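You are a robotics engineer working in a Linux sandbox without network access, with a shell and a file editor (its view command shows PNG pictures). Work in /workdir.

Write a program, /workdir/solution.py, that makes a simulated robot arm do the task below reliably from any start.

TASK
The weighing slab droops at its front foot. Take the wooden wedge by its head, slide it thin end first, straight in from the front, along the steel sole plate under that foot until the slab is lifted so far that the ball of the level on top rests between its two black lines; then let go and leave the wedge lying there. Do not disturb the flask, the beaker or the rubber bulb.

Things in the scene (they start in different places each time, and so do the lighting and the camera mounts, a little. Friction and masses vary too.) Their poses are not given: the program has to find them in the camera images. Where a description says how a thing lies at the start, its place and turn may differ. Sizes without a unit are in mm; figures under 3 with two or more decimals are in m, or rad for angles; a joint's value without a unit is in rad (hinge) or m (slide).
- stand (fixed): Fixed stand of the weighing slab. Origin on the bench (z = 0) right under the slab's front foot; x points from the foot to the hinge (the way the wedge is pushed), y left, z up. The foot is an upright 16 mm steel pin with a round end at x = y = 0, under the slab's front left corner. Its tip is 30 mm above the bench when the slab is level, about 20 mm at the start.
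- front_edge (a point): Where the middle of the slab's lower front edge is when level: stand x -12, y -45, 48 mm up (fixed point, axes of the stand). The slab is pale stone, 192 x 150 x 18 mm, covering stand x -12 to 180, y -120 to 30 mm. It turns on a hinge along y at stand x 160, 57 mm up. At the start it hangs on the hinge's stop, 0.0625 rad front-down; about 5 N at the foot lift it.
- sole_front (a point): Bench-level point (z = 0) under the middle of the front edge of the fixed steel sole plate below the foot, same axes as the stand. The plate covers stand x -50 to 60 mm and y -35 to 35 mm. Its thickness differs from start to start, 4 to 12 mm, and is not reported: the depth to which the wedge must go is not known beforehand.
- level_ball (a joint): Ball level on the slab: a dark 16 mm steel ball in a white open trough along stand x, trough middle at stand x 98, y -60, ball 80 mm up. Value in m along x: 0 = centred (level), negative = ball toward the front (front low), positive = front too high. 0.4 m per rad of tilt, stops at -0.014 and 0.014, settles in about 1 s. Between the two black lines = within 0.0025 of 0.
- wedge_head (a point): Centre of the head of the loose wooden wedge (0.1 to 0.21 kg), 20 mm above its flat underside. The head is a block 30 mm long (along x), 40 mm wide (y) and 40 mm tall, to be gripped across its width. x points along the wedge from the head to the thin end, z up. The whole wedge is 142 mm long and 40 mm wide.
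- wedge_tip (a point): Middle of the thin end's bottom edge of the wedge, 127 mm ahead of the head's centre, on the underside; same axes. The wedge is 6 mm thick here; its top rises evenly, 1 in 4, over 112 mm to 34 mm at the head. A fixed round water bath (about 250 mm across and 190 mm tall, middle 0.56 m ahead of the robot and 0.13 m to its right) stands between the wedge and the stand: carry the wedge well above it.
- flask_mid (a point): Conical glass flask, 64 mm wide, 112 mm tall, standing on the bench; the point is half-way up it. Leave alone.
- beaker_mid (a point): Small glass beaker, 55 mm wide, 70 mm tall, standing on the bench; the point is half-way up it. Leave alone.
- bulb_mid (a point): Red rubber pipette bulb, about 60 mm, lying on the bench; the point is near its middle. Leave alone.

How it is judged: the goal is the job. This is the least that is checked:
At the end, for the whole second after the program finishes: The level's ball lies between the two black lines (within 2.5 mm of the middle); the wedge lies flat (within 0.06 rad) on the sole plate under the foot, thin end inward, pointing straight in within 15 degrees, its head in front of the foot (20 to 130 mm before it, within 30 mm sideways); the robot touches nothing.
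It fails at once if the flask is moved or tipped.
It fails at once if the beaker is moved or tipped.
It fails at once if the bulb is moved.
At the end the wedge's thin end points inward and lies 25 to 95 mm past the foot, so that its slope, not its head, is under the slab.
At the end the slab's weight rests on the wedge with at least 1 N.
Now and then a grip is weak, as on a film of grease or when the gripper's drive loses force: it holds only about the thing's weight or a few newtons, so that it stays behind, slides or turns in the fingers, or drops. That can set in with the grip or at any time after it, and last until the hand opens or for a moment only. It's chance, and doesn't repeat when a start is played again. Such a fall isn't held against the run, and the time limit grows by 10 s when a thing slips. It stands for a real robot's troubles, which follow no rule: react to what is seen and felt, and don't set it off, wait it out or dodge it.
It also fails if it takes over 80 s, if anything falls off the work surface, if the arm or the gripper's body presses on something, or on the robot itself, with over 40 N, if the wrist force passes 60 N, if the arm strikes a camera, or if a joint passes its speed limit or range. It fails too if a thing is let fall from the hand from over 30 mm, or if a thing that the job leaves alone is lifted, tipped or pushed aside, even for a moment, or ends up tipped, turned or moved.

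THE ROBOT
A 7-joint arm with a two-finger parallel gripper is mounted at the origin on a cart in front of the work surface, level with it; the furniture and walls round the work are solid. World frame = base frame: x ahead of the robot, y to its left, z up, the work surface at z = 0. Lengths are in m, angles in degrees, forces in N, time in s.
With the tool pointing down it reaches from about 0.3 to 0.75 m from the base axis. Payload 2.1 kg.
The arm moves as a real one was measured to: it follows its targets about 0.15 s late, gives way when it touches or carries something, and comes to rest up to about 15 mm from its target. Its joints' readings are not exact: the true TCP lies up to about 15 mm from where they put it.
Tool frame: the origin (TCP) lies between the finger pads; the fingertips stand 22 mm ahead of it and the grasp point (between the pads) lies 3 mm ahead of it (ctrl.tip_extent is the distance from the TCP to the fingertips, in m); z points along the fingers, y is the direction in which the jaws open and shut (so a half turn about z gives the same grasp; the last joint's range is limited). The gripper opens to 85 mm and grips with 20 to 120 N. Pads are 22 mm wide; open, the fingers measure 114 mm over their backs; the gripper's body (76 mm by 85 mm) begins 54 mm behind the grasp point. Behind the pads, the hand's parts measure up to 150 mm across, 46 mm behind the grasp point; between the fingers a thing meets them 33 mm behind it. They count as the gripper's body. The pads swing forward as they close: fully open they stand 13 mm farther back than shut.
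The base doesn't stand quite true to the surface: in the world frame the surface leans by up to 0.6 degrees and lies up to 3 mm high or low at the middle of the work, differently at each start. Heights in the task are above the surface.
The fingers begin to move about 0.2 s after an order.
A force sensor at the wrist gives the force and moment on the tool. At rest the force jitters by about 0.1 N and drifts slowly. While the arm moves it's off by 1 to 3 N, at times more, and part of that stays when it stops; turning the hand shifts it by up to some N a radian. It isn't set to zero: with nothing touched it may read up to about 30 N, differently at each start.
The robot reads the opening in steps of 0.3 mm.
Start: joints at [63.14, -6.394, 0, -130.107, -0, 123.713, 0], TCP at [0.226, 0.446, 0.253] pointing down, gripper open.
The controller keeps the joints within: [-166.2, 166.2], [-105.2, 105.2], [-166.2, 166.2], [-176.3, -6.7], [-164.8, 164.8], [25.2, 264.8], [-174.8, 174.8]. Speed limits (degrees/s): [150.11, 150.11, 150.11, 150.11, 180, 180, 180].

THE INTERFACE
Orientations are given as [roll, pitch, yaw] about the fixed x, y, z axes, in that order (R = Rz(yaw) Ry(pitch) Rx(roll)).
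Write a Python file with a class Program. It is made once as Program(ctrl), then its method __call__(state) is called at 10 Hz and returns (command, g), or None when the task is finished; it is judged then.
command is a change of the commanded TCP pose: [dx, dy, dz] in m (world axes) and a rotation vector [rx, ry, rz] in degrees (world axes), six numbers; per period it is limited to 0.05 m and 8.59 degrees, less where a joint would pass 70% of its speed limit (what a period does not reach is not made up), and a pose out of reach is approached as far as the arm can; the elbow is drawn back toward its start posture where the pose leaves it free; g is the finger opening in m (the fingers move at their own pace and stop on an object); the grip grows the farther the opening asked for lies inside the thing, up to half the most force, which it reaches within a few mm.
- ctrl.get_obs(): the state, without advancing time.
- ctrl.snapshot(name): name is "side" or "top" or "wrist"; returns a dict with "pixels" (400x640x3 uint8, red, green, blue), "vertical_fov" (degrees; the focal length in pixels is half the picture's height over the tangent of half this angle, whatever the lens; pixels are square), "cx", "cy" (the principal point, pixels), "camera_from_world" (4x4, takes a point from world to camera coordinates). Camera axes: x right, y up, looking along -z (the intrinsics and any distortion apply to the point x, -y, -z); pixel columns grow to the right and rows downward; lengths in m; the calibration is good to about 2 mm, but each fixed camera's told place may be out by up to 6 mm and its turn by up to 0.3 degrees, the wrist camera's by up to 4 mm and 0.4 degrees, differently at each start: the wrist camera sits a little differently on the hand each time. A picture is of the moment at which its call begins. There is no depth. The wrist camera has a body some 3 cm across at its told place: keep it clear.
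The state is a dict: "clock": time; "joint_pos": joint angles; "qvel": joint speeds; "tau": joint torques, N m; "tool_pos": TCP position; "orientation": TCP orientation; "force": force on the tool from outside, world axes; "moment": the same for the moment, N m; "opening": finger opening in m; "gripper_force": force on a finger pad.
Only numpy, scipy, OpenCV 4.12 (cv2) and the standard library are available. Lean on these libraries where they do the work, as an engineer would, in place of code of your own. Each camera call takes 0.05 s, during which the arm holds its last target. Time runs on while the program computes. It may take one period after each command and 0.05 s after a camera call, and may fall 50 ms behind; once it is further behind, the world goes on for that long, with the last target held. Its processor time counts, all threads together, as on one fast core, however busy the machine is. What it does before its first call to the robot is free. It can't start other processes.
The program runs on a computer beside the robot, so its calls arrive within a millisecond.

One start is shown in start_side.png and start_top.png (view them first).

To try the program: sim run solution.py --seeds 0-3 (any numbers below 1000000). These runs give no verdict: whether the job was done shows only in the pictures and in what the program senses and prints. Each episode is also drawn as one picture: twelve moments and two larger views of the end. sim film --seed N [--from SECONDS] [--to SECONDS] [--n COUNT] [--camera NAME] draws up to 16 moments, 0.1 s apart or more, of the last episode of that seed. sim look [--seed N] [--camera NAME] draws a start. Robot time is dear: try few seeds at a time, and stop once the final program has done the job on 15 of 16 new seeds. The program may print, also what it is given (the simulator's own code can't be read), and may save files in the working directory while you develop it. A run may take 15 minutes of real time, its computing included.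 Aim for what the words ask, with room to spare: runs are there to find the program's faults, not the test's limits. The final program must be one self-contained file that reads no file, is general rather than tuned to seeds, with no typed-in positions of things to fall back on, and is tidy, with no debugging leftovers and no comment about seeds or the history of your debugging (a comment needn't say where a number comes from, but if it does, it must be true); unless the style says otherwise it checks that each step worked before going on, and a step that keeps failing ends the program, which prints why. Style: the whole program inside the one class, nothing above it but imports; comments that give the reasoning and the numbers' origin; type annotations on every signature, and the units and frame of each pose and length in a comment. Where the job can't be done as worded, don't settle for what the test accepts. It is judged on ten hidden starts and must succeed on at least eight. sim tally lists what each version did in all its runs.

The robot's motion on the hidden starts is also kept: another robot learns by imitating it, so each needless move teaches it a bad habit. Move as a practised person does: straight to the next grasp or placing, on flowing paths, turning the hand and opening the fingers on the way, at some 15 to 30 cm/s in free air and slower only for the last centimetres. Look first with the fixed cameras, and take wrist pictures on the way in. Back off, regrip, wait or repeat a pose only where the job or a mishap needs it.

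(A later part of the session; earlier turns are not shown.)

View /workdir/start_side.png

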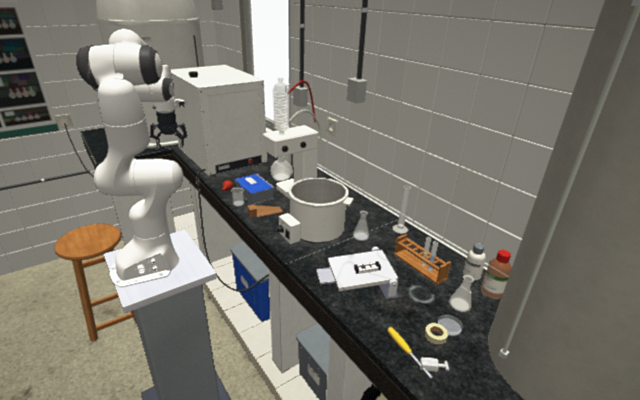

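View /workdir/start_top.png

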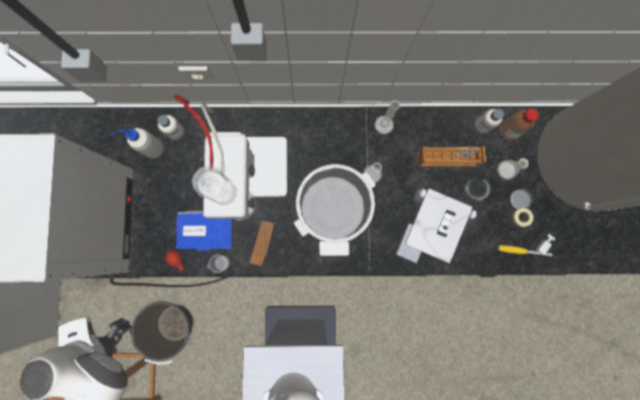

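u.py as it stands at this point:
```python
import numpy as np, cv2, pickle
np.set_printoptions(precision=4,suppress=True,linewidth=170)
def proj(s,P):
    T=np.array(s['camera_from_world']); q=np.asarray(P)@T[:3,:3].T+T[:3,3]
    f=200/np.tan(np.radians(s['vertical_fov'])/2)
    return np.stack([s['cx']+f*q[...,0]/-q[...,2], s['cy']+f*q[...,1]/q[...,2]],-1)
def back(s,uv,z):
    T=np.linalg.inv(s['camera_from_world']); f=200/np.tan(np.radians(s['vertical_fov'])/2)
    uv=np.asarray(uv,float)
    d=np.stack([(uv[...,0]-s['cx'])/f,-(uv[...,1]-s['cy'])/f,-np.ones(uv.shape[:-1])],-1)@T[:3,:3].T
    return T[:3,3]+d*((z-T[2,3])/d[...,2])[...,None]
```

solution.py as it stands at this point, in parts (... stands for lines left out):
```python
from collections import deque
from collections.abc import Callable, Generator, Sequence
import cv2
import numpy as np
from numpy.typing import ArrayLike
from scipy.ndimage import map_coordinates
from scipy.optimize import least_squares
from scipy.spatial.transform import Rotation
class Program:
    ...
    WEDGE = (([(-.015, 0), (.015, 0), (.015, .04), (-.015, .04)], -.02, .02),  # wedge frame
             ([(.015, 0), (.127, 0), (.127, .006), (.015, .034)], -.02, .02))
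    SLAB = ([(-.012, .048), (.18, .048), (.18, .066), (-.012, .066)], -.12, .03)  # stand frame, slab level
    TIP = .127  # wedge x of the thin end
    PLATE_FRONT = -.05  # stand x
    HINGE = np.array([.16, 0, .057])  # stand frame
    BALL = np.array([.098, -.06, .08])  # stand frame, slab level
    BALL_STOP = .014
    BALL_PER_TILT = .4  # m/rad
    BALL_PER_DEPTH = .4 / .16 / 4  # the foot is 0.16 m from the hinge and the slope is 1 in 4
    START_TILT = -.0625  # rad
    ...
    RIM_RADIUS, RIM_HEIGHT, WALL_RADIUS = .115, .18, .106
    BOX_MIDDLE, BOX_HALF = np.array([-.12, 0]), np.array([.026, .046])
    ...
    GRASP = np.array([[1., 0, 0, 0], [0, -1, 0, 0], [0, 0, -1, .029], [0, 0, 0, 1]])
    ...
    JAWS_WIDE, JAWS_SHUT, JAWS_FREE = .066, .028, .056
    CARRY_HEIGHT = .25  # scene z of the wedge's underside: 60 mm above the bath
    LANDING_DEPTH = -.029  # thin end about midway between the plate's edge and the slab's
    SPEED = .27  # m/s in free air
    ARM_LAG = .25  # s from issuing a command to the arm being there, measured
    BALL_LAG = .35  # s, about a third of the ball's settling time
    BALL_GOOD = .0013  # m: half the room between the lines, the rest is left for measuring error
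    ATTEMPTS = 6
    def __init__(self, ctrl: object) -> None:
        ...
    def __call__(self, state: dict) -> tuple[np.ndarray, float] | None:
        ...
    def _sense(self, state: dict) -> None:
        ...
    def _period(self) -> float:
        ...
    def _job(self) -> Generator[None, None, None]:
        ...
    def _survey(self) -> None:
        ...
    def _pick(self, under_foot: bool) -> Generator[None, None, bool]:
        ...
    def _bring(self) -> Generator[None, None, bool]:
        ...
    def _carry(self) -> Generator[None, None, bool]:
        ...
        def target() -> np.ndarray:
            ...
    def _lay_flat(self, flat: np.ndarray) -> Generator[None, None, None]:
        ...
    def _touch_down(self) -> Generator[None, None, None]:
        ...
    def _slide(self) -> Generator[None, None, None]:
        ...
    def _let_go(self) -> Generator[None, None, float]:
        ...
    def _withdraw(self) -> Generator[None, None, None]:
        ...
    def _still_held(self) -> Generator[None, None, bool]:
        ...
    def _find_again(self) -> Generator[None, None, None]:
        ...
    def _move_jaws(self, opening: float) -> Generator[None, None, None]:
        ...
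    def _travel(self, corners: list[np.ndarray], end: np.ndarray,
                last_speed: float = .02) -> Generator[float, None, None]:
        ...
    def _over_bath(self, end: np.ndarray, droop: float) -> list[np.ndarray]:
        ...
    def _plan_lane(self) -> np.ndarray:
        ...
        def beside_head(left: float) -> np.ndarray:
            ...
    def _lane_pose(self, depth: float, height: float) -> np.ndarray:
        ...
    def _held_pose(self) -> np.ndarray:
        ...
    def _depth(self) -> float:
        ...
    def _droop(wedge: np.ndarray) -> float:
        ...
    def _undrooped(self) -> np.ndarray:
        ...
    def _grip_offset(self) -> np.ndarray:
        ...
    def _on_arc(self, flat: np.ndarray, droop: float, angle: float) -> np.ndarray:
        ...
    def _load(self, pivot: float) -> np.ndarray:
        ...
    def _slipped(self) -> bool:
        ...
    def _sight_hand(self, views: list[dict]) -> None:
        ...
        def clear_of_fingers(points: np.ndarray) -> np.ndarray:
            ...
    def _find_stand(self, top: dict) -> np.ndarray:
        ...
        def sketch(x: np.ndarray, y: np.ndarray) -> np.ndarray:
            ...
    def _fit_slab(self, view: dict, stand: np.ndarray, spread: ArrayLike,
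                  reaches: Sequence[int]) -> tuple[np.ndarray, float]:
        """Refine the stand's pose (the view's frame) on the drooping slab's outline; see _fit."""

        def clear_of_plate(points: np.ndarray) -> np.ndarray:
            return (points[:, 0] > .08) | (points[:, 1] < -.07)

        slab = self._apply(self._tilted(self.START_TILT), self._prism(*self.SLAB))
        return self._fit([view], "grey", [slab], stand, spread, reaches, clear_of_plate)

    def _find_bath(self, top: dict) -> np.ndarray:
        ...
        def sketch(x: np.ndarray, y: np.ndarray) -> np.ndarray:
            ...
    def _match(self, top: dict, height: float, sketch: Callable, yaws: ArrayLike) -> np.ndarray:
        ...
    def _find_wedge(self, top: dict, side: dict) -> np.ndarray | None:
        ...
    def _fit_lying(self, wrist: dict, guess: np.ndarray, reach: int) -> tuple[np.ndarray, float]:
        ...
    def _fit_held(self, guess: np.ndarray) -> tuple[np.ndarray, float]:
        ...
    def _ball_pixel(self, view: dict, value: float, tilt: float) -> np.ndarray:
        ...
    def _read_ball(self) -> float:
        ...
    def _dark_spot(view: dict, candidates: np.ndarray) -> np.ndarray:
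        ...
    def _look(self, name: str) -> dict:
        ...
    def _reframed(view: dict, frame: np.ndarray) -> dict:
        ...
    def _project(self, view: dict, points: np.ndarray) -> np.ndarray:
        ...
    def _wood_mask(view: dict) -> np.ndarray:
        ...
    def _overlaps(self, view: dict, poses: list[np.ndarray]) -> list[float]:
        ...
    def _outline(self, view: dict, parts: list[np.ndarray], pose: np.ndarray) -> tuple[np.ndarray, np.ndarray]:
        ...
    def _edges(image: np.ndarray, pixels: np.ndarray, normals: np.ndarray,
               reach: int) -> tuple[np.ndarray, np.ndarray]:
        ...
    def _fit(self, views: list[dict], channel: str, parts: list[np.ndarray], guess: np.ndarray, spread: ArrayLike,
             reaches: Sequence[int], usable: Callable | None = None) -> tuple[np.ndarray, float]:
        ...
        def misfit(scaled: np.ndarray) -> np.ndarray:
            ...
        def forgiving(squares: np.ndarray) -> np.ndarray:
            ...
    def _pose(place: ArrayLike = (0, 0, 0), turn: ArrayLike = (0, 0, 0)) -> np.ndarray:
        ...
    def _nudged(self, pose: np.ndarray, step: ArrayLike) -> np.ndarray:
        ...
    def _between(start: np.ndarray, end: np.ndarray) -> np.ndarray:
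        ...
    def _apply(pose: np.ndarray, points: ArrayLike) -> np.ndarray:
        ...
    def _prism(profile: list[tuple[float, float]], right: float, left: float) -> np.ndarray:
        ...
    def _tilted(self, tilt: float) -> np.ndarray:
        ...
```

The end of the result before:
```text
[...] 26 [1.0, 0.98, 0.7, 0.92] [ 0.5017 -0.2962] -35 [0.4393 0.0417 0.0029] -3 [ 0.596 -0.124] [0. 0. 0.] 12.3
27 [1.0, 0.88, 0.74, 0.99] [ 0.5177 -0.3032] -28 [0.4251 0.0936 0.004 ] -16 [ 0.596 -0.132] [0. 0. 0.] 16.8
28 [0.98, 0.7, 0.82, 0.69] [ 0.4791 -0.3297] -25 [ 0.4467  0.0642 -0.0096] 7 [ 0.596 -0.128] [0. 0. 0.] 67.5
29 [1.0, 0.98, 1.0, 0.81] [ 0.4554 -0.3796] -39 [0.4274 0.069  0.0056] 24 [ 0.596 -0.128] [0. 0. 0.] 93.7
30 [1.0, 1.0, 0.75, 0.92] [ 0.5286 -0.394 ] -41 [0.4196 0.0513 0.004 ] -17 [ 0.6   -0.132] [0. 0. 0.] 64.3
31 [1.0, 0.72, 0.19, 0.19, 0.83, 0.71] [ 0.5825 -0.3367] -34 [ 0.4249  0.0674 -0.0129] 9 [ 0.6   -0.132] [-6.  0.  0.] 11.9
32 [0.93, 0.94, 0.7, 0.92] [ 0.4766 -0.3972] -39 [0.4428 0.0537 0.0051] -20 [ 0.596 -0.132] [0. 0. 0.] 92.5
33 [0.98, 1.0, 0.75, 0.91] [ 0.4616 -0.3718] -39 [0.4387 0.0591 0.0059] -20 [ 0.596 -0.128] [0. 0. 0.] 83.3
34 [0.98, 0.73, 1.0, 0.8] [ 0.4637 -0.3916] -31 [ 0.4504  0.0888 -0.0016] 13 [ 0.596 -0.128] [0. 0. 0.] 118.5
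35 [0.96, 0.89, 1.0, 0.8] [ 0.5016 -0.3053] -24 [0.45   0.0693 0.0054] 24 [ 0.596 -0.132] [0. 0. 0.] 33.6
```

```bash
cd /workdir; python -c "
from u import *
O=[cv2.resize(cv2.imread(f'L/side_{s}.png')[180:310,235:425],None,fx=3,fy=3,interpolation=cv2.INTER_CUBIC) for s in (0,3,8,9,22,28,31,15,23)]
cv2.imwrite('m.png',np.vstack([np.hstack(O[i:i+3]) for i in (0,3,6)]))
for s in (0,3,8,9,22,28,31): print(cv2.imread(f'L/side_{s}.png',0)[265:305,355])"
```

View /workdir/m.png

```text
[247 245 196 148 147 138  79  47  51  55  61  63  65  64  58  56  60  59  56  53  59  57  55  56  56  58  51  48  51  53  56  59  57  61  56  50  53  57  59  60]
[48 45 42 51 59 55 45 42 46 50 45 46 58 63 56 55 53 49 46 47 50 49 48 44 45 47 52 52 52 49 47 50 54 48 44 52 52 53 56 55]
[55 54 58 63 62 54 51 54 53 53 51 57 66 63 59 59 55 51 52 52 51 51 50 50 50 49 53 53 54 50 49 50 54 48 50 50 52 51 51 52]
[240 243 241 239 236 235 239 242 243 228 163 138 131  86  58  58  58  59  63  63  61  55  53  51  54  58  55  53  51  48  47  50  52  51  53  57  60  62  63  59]
[225 226 226 226 226 226 227 228 227 227 229 229 230 233 225 156 130 124  89  69  72  73  65  62  63  65  66  68  64  62  59  61  61  64  69  67  67  68  61  56]
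[227 227 225 224 223 214 157 124 122 106  65  53  49  51  58  59  65  62  54  60  64  66  59  49  49  54  57  64  59  52  46  47  51  53  60  61  58  61  60  50]
[140 132 103  55  45  44  41  45  52  52  52  55  54  53  60  62  65  66  57  58  62  56  54  51  58  57  55  54  53  58  53  49  47  48  52  55  55  58  54  50]
```

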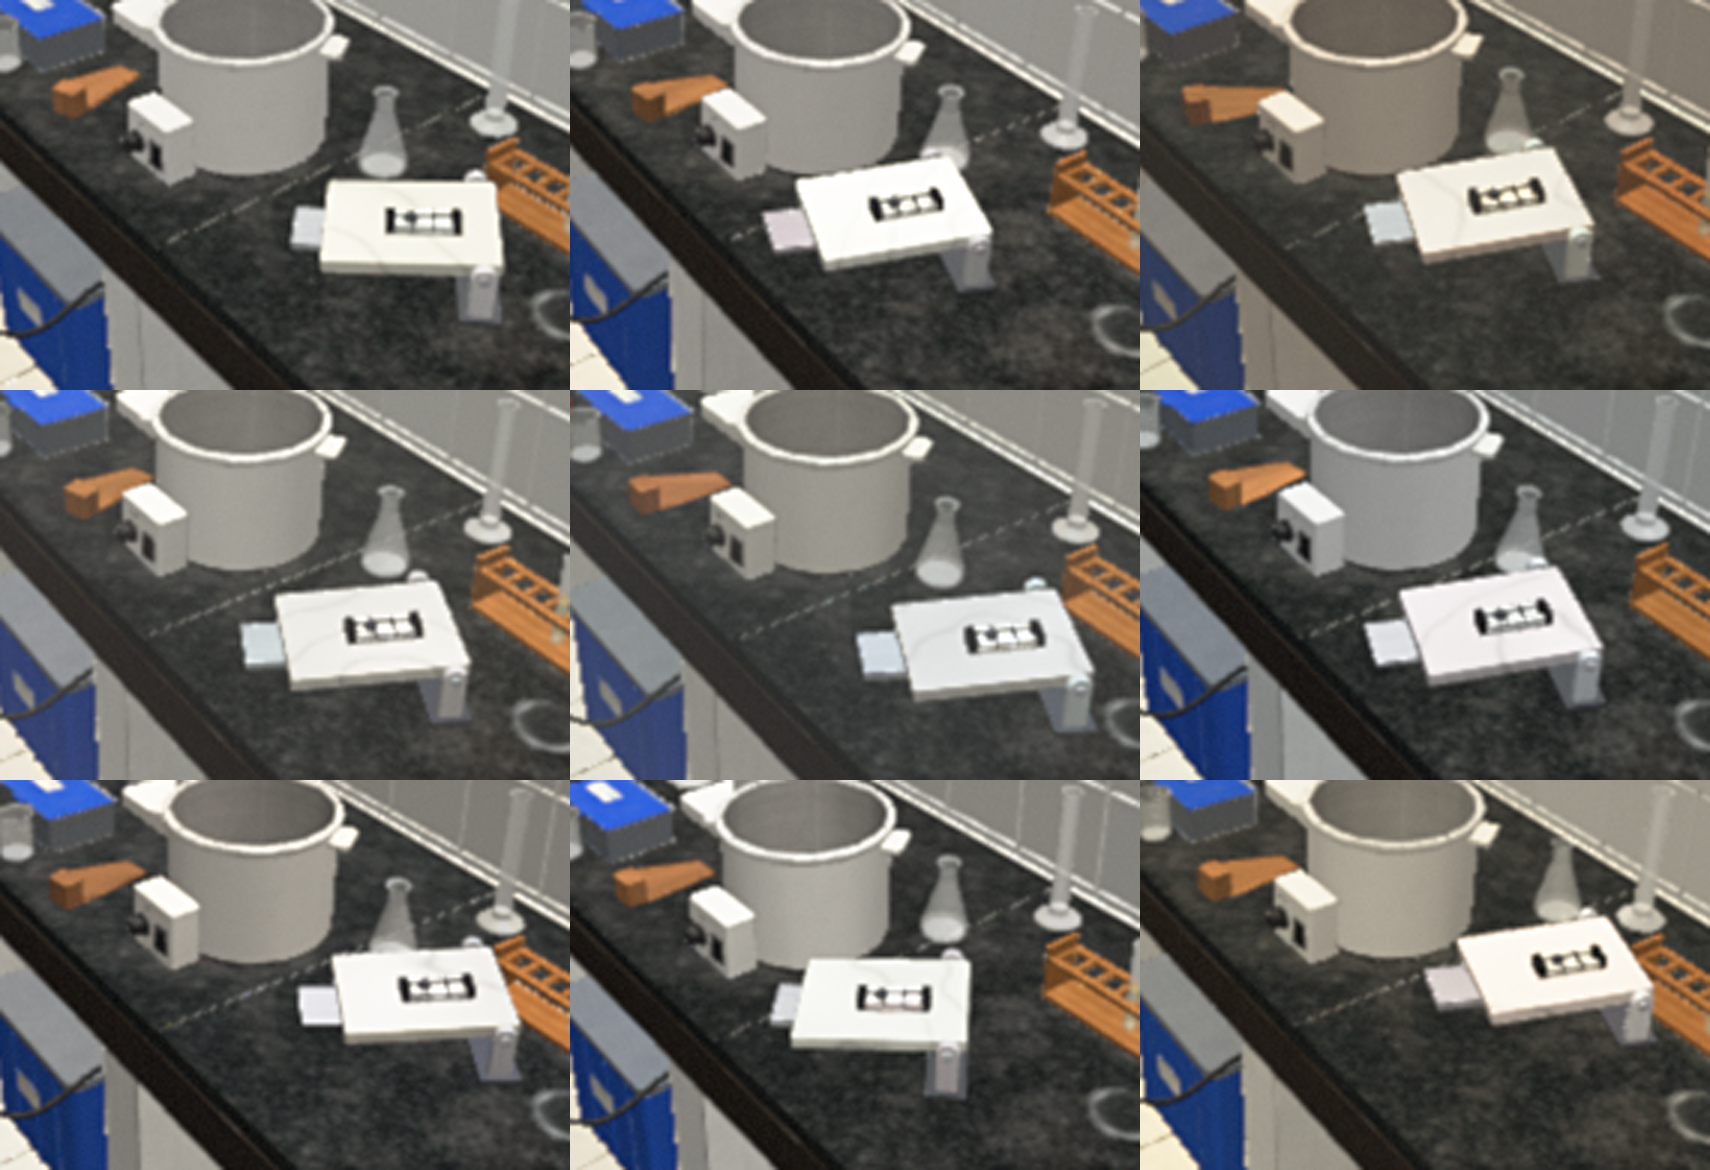

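```bash
cd /workdir; python - <<'E'
s=open('solution.py').read()
s=s.replace('''        return self._fit([view], "grey", [slab], stand, spread, reaches, clear_of_plate)''','''        # Capped, the lit top looks like the shaded flanks, and the strongest edge is the one against the bench.
        view = {**view, "grey": np.minimum(view["grey"], 160)}
        return self._fit([view], "grey", [slab], stand, spread, reaches, clear_of_plate)''')
open('solution.py','w').write(s)
E
OMP_NUM_THREADS=1 python off.py | tail -36 | cut -c1-110
cat > harness.txt <<'E'

import pickle, time, os
Base=Program
class Program(Base):
    TRUTH=True
    def __init__(s,c):
        s.log=[]; s.fits=[]; s.shots=[]; s.ev=[]; super().__init__(c)
    def __call__(s,st):
        try: r=super().__call__(st)
        except Exception:
            import traceback; print(traceback.format_exc()); r=None
        g=s.script; n=[]
        while g is not None and hasattr(g,'gi_code'): n.append(g.gi_code.co_name); g=g.gi_yieldfrom
        s.log.append(dict(st=st,ph=n[-1],goal=s.goal,sent=s.sent,hand=s.hand,ev=s.ev,w=np.linalg.inv(s.stand)@s._held_pose(),depth=s._depth(),load=s._load(s.TIP-min(s._depth()+.05,.13)/2) if hasattr(s,'unloaded') else None)); s.ev=[]
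        if r is None:
            k='%d'%(s.shots[0][2]['pixels'][::50,::50].astype(int).sum()%1000+1000*int(abs(s.stand[1,3])*1e3)); print('log',k)
            pickle.dump((s.log,s.shots,s.stand),open(f'd/run_{k}.pkl','wb'))
        return s.tamper(r)
    def tamper(s,r): return r
    def _look(s,n):
        v=super()._look(n); s.shots.append((s.clock,n,{k:v[k] for k in ('pixels','focal','centre','camera')},s.hand,s._held_pose())); return v
    def _fit(s,views,ch,parts,guess,*a):
        r=super()._fit(views,ch,parts,guess,*a)
        s.ev.append('fit%d %s %s %.2f'%(len(views),(r[0][:3,3]*1e3).round(1),Rotation.from_matrix(r[0][:3,:3]).as_euler('xyz',degrees=True)[1:].round(1),r[1])); return r
    def _read_ball(s):
        b=super()._read_ball(); s.ev.append('ball %.1f'%(b*1e3)); return b
    def _let_go(s):
        w=np.linalg.inv(s.stand)@s._held_pose()
        print('release t=%.1f depth %.0f head'%(s.clock,s._depth()*1e3),(w[:3,3]*1e3).round(),Rotation.from_matrix(w[:3,:3]).as_euler('xyz',degrees=True).round(1),'lane',(s.lane*[1e3,57.3,57.3]).round())
        return (yield from super()._let_go())
    def _job(s):
        yield from super()._job()
        print('end t=%.1f'%s.clock)
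        if not s.TRUTH: return
        s.trimming=True
        e=s.stand@s._pose((.15,-.055,.15))@s.GRASP@np.linalg.inv(s.misread)
        for _ in s._travel([s.goal[:3,3]+[0,-.04,.07]],e,.1): yield
        yield; yield
        v=s._look('wrist'); F=s.hand@np.linalg.inv(s.misread)@np.linalg.inv(s.hand)@s.stand
        def rect(z):
            x,y=np.mgrid[-.05:.05:.0002,-.03:.03:.0002]
            return cv2.remap(v['grey'],s._project(v,s._apply(F,np.stack([x+.098,y-.06,0*x+z],-1))).astype('f'),None,cv2.INTER_LINEAR)
        g=rect(.08); m=(g<(np.median(g)+np.percentile(g,8))/2).astype('u1')
        m=cv2.morphologyEx(m,cv2.MORPH_OPEN,cv2.getStructuringElement(cv2.MORPH_ELLIPSE,(35,35)))
        n,l,stt,c=cv2.connectedComponentsWithStats(m); i=1+np.argmin(abs(c[1:,1]-250)); bx,by=c[i]
        out=[]
        for side in (-1,1):
            p=g[:,int(bx+side*58)-4:int(bx+side*58)+5].mean(1); p=cv2.GaussianBlur(p[:,None],(0,0),2).ravel(); b=int(by)
            a=b-95+np.argmin(p[b-95:b-10]); d=b+10+np.argmin(p[b+10:b+95]); out.append(((by-(a+d)/2)*.2,(d-a)*.2))
        print('TRUTH ball %.1f (line gap %.1f)'%tuple(np.mean(out,0)))
E
cat > show.py <<'E'
from u import *
import sys
from scipy.spatial.transform import Rotation as R
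L,S,stand=pickle.load(open(f'd/run_{sys.argv[1]}.pkl','rb')); a,b=(map(float,sys.argv[2:4]) if len(sys.argv)>2 else (0,99))
f=lambda v,k=1,n=1:' '.join(f'{x*k:.{n}f}' for x in v)
for l in L:
    st=l['st']
    if a<=st['clock']<=b:
        near=l['depth']>-.1 and abs(l['w'][1,3])<.1
        print('%.2f'%st['clock'],l['ph'][1:6],'|',('S '+f([l['depth'],*l['w'][1:3,3]],1e3)+' r '+f(R.from_matrix(l['w'][:3,:3]).as_euler('xyz',degrees=True))) if near else f(st['tool_pos'],1e3),'| e',f(l['hand'][:3,3]-l['goal'][:3,3],1e3),'| o %.1f %.0f'%(st['opening']*1e3,st['gripper_force']),'|',('L '+f(l['load'][:3])+' '+f(l['load'][3:],1,2)) if l['load'] is not None else f(st['force'])+' '+f(st['moment'],1,2),*l['ev'])
E
cat solution.py harness.txt > dev.py; sim run dev.py --seeds 0
```

```text
0 [0.69, 0.82, 1.0, 0.79] [ 0.5571 -0.3632] -45 [0.4498 0.078  0.0003] 18 [ 0.596 -0.132] [0. 0. 0.] 17.8
1 [0.69, 0.93, 0.72, 0.99] [ 0.5504 -0.3052] -23 [0.4169 0.0967 0.0028] -9 [ 0.596 -0.132] [-8.  0.  0.] 12.8
2 [0.84, 0.89, 0.76, 0.92] [ 0.4928 -0.2806] -45 [0.4533 0.0836 0.001 ] -24 [ 0.596 -0.128] [-10.       6.0004
3 [0.71, 0.89, 0.99, 0.78] [ 0.4743 -0.2929] -23 [0.4395 0.0434 0.0023] 8 [ 0.596 -0.128] [0. 0. 0.] 38.4
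4 [0.69, 0.82, 0.75, 1.0] [ 0.4785 -0.3027] -36 [0.4444 0.1299 0.0038] -22 [ 0.596 -0.132] [0. 0. 0.] 21.7
5 [0.84, 0.73, 0.78, 0.87] [ 0.5196 -0.2948] -38 [ 0.4491  0.0843 -0.0011] -4 [ 0.596 -0.128] [-10.       6.00
6 [0.84, 0.91, 0.71, 0.88] [ 0.4731 -0.4184] -37 [0.4226 0.0478 0.0043] -26 [ 0.596 -0.128] [0. 0. 0.] 120.6
7 [0.96, 0.93, 0.64, 0.92] [ 0.4932 -0.4079] -36 [ 0.4184  0.059  -0.0006] -5 [ 0.596 -0.136] [0. 0. 0.] 96.4
8 [0.82, 0.8, 0.21, 0.2, 0.69, 0.86] [ 0.52   -0.3059] -27 [0.4325 0.0585 0.0023] -17 [ 0.596 -0.132] [0. 0. 0
9 [0.84, 0.93, 0.93, 0.75] [ 0.5051 -0.3593] -30 [0.4462 0.0333 0.0032] 17 [ 0.596 -0.128] [0. 0. 0.] 71.7
10 [0.87, 0.89, 0.94, 0.71] [ 0.4814 -0.3984] -41 [0.4186 0.0345 0.0009] 8 [ 0.596 -0.132] [0. 0. 0.] 83.6
11 [0.67, 0.8, 0.96, 0.77] [ 0.4844 -0.2927] -44 [ 0.4367  0.0493 -0.0018] 7 [ 0.596 -0.128] [-10.       1.000
12 [0.84, 0.89, 0.74, 1.0] [ 0.5246 -0.3622] -28 [0.4278 0.1109 0.0037] -25 [ 0.596 -0.128] [0. 0. 0.] 66.0
13 [0.96, 0.8, 0.73, 0.9] [ 0.5467 -0.3088] -39 [0.453  0.0632 0.0016] -22 [ 0.596 -0.128] [-10.       8.0006 
14 [0.84, 0.84, 0.89, 0.71] [ 0.5568 -0.2959] -23 [0.4417 0.0254 0.0022] 11 [ 0.596 -0.128] [-10.       0.    
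15 [0.84, 0.87, 0.92, 0.76] [ 0.5034 -0.2768] -43 [0.4457 0.0867 0.0009] 2 [ 0.596 -0.128] [-10.      11.0008 
16 [0.84, 0.91, 0.71, 0.88] [ 0.5085 -0.367 ] -37 [0.4445 0.0551 0.0015] -18 [ 0.596 -0.128] [0. 0. 0.] 57.9
17 [0.87, 0.93, 0.68, 0.96] [ 0.5037 -0.38  ] -37 [0.419  0.0633 0.0015] -22 [ 0.596 -0.132] [0. 0. 0.] 68.4
18 [0.76, 0.84, 1.0, 0.78] [ 0.546  -0.3229] -23 [0.438  0.0564 0.0049] 11 [ 0.596 -0.128] [0. 0. 0.] 26.0
19 [0.84, 0.87, 0.78, 1.0] [ 0.5086 -0.3557] -43 [0.4462 0.1103 0.001 ] -6 [ 0.596 -0.128] [0. 0. 0.] 31.8
20 [0.82, 0.91, 0.7, 0.91] [ 0.5506 -0.3283] -33 [0.4316 0.0873 0.0038] -10 [ 0.596 -0.132] [-2.  0.  0.] 12.3
21 [0.71, 0.76, 0.71, 0.82] [ 0.5427 -0.3044] -45 [ 0.4373  0.0309 -0.0025] -6 [ 0.596 -0.128] [-10.      15.0
22 [0.96, 0.89, 0.76, 0.93] [ 0.521  -0.3889] -30 [0.435  0.078  0.0006] -2 [ 0.592 -0.128] [0. 0. 0.] 87.1
23 [0.64, 0.86, 0.93, 0.77] [ 0.5949 -0.3106] -24 [0.4342 0.054  0.0015] 5 [ 0.596 -0.132] [-10.       0.     
24 [0.76, 0.95, 1.0, 0.78] [ 0.493 -0.297] -33 [0.4491 0.0609 0.0029] 22 [ 0.596 -0.128] [0. 0. 0.] 17.4
25 [0.96, 0.73, 1.0, 0.81] [ 0.5215 -0.3081] -40 [0.4243 0.048  0.0038] 22 [ 0.596 -0.132] [-10.       5.0004 
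26 [0.84, 0.84, 0.7, 0.86] [ 0.5017 -0.2986] -34 [ 0.4395  0.042  -0.0005] -3 [ 0.596 -0.124] [0. 0. 0.] 15.3
27 [0.84, 0.91, 0.73, 0.91] [ 0.518  -0.3056] -27 [0.4254 0.0937 0.0015] -16 [ 0.596 -0.132] [0. 0. 0.] 20.1
28 [0.84, 0.84, 0.92, 0.78] [ 0.4797 -0.3319] -24 [0.446  0.063  0.0014] 8 [ 0.596 -0.128] [0. 0. 0.] 70.3
29 [0.84, 0.89, 0.98, 0.8] [ 0.4553 -0.3818] -39 [0.428  0.0697 0.0013] 24 [ 0.596 -0.128] [0. 0. 0.] 96.9
30 [0.91, 0.87, 0.74, 0.92] [ 0.5286 -0.3959] -41 [0.4203 0.0512 0.0017] -17 [ 0.6   -0.132] [0. 0. 0.] 66.6
31 [0.96, 0.84, 0.19, 0.19, 0.87, 0.77] [ 0.583  -0.3383] -34 [ 0.4245  0.0663 -0.0021] 10 [ 0.6   -0.132] [-6
32 [0.84, 0.87, 0.66, 0.86] [ 0.4766 -0.3991] -38 [0.444  0.0534 0.002 ] -20 [ 0.596 -0.132] [0. 0. 0.] 95.2
33 [0.91, 0.89, 0.75, 0.94] [ 0.4616 -0.3737] -39 [0.4393 0.0591 0.0027] -21 [ 0.596 -0.128] [0. 0. 0.] 85.5
34 [0.84, 0.91, 1.0, 0.79] [ 0.464  -0.3937] -30 [0.4495 0.0877 0.0074] 13 [ 0.596 -0.128] [0. 0. 0.] 121.1
35 [0.84, 0.89, 1.0, 0.77] [ 0.5022 -0.3073] -23 [0.4505 0.0696 0.003 ] 24 [ 0.596 -0.132] [0. 0. 0.] 36.1
seed 0: stopped at 35.10 s: the program stopped with an error, or used up its computing time (35.1 s, 0.2 s of it while the program computed)
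  peaks (forces smoothed over 0.04 s; joint_speed as a share of its limit): {'wrist_N': 9.94, 'joint_speed': 0.35}
  printed:
    Traceback (most recent call last):
      File "/workdir/dev.py", line 769, in __call__
        pickle.dump((s.log,s.shots,s.stand),open(f'd/run_{k}.pkl','wb'))
        ~~~~~~~~~~~^^^^^^^^^^^^^^^^^^^^^^^^^^^^^^^^^^^^^^^^^^^^^^^^^^^^^
    OSError: [Errno 27] File too large
    release t=13.1 depth 53 head [-74.   0.  11.] [0.6 3.  0. ] lane [0. 0. 0.]
    The ball rests -4.4 mm from the middle: gripping again.
    release t=16.8 depth 58 head [-69.   2.   7.] [0.8 3.3 1.2] lane [0. 0. 0.]
    The ball rests +2.0 mm from the middle: gripping again.
    release t=20.6 depth 56 head [-71.   1.   6.] [ 0.2  2.9 -0.1] lane [0. 0. 0.]
    The ball rests -3.7 mm from the middle: gripping again.
    release t=24.3 depth 58 head [-68.   2.   6.] [-0.1  3.2 -0.8] lane [0. 0. 0.]
    The ball rests +1.9 mm from the middle: gripping again.
    release t=29.7 depth 56 head [-70.  -3.   6.] [-0.3  3.4  0.4] lane [0. 0. 0.]
    The ball rests -2.1 mm from the middle: gripping again.
    release t=34.2 depth 58 head [-68.   3.   7.] [-1.1  3.6  0.2] lane [0. 0. 0.]
    The ball rests +2.0 mm from the middle: gripping again.
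    Giving up: the slab is not level after 6 grips
    log 363054
seed 0 drawn, picture: /workdir/pics/film_5_0.png
1 run
```

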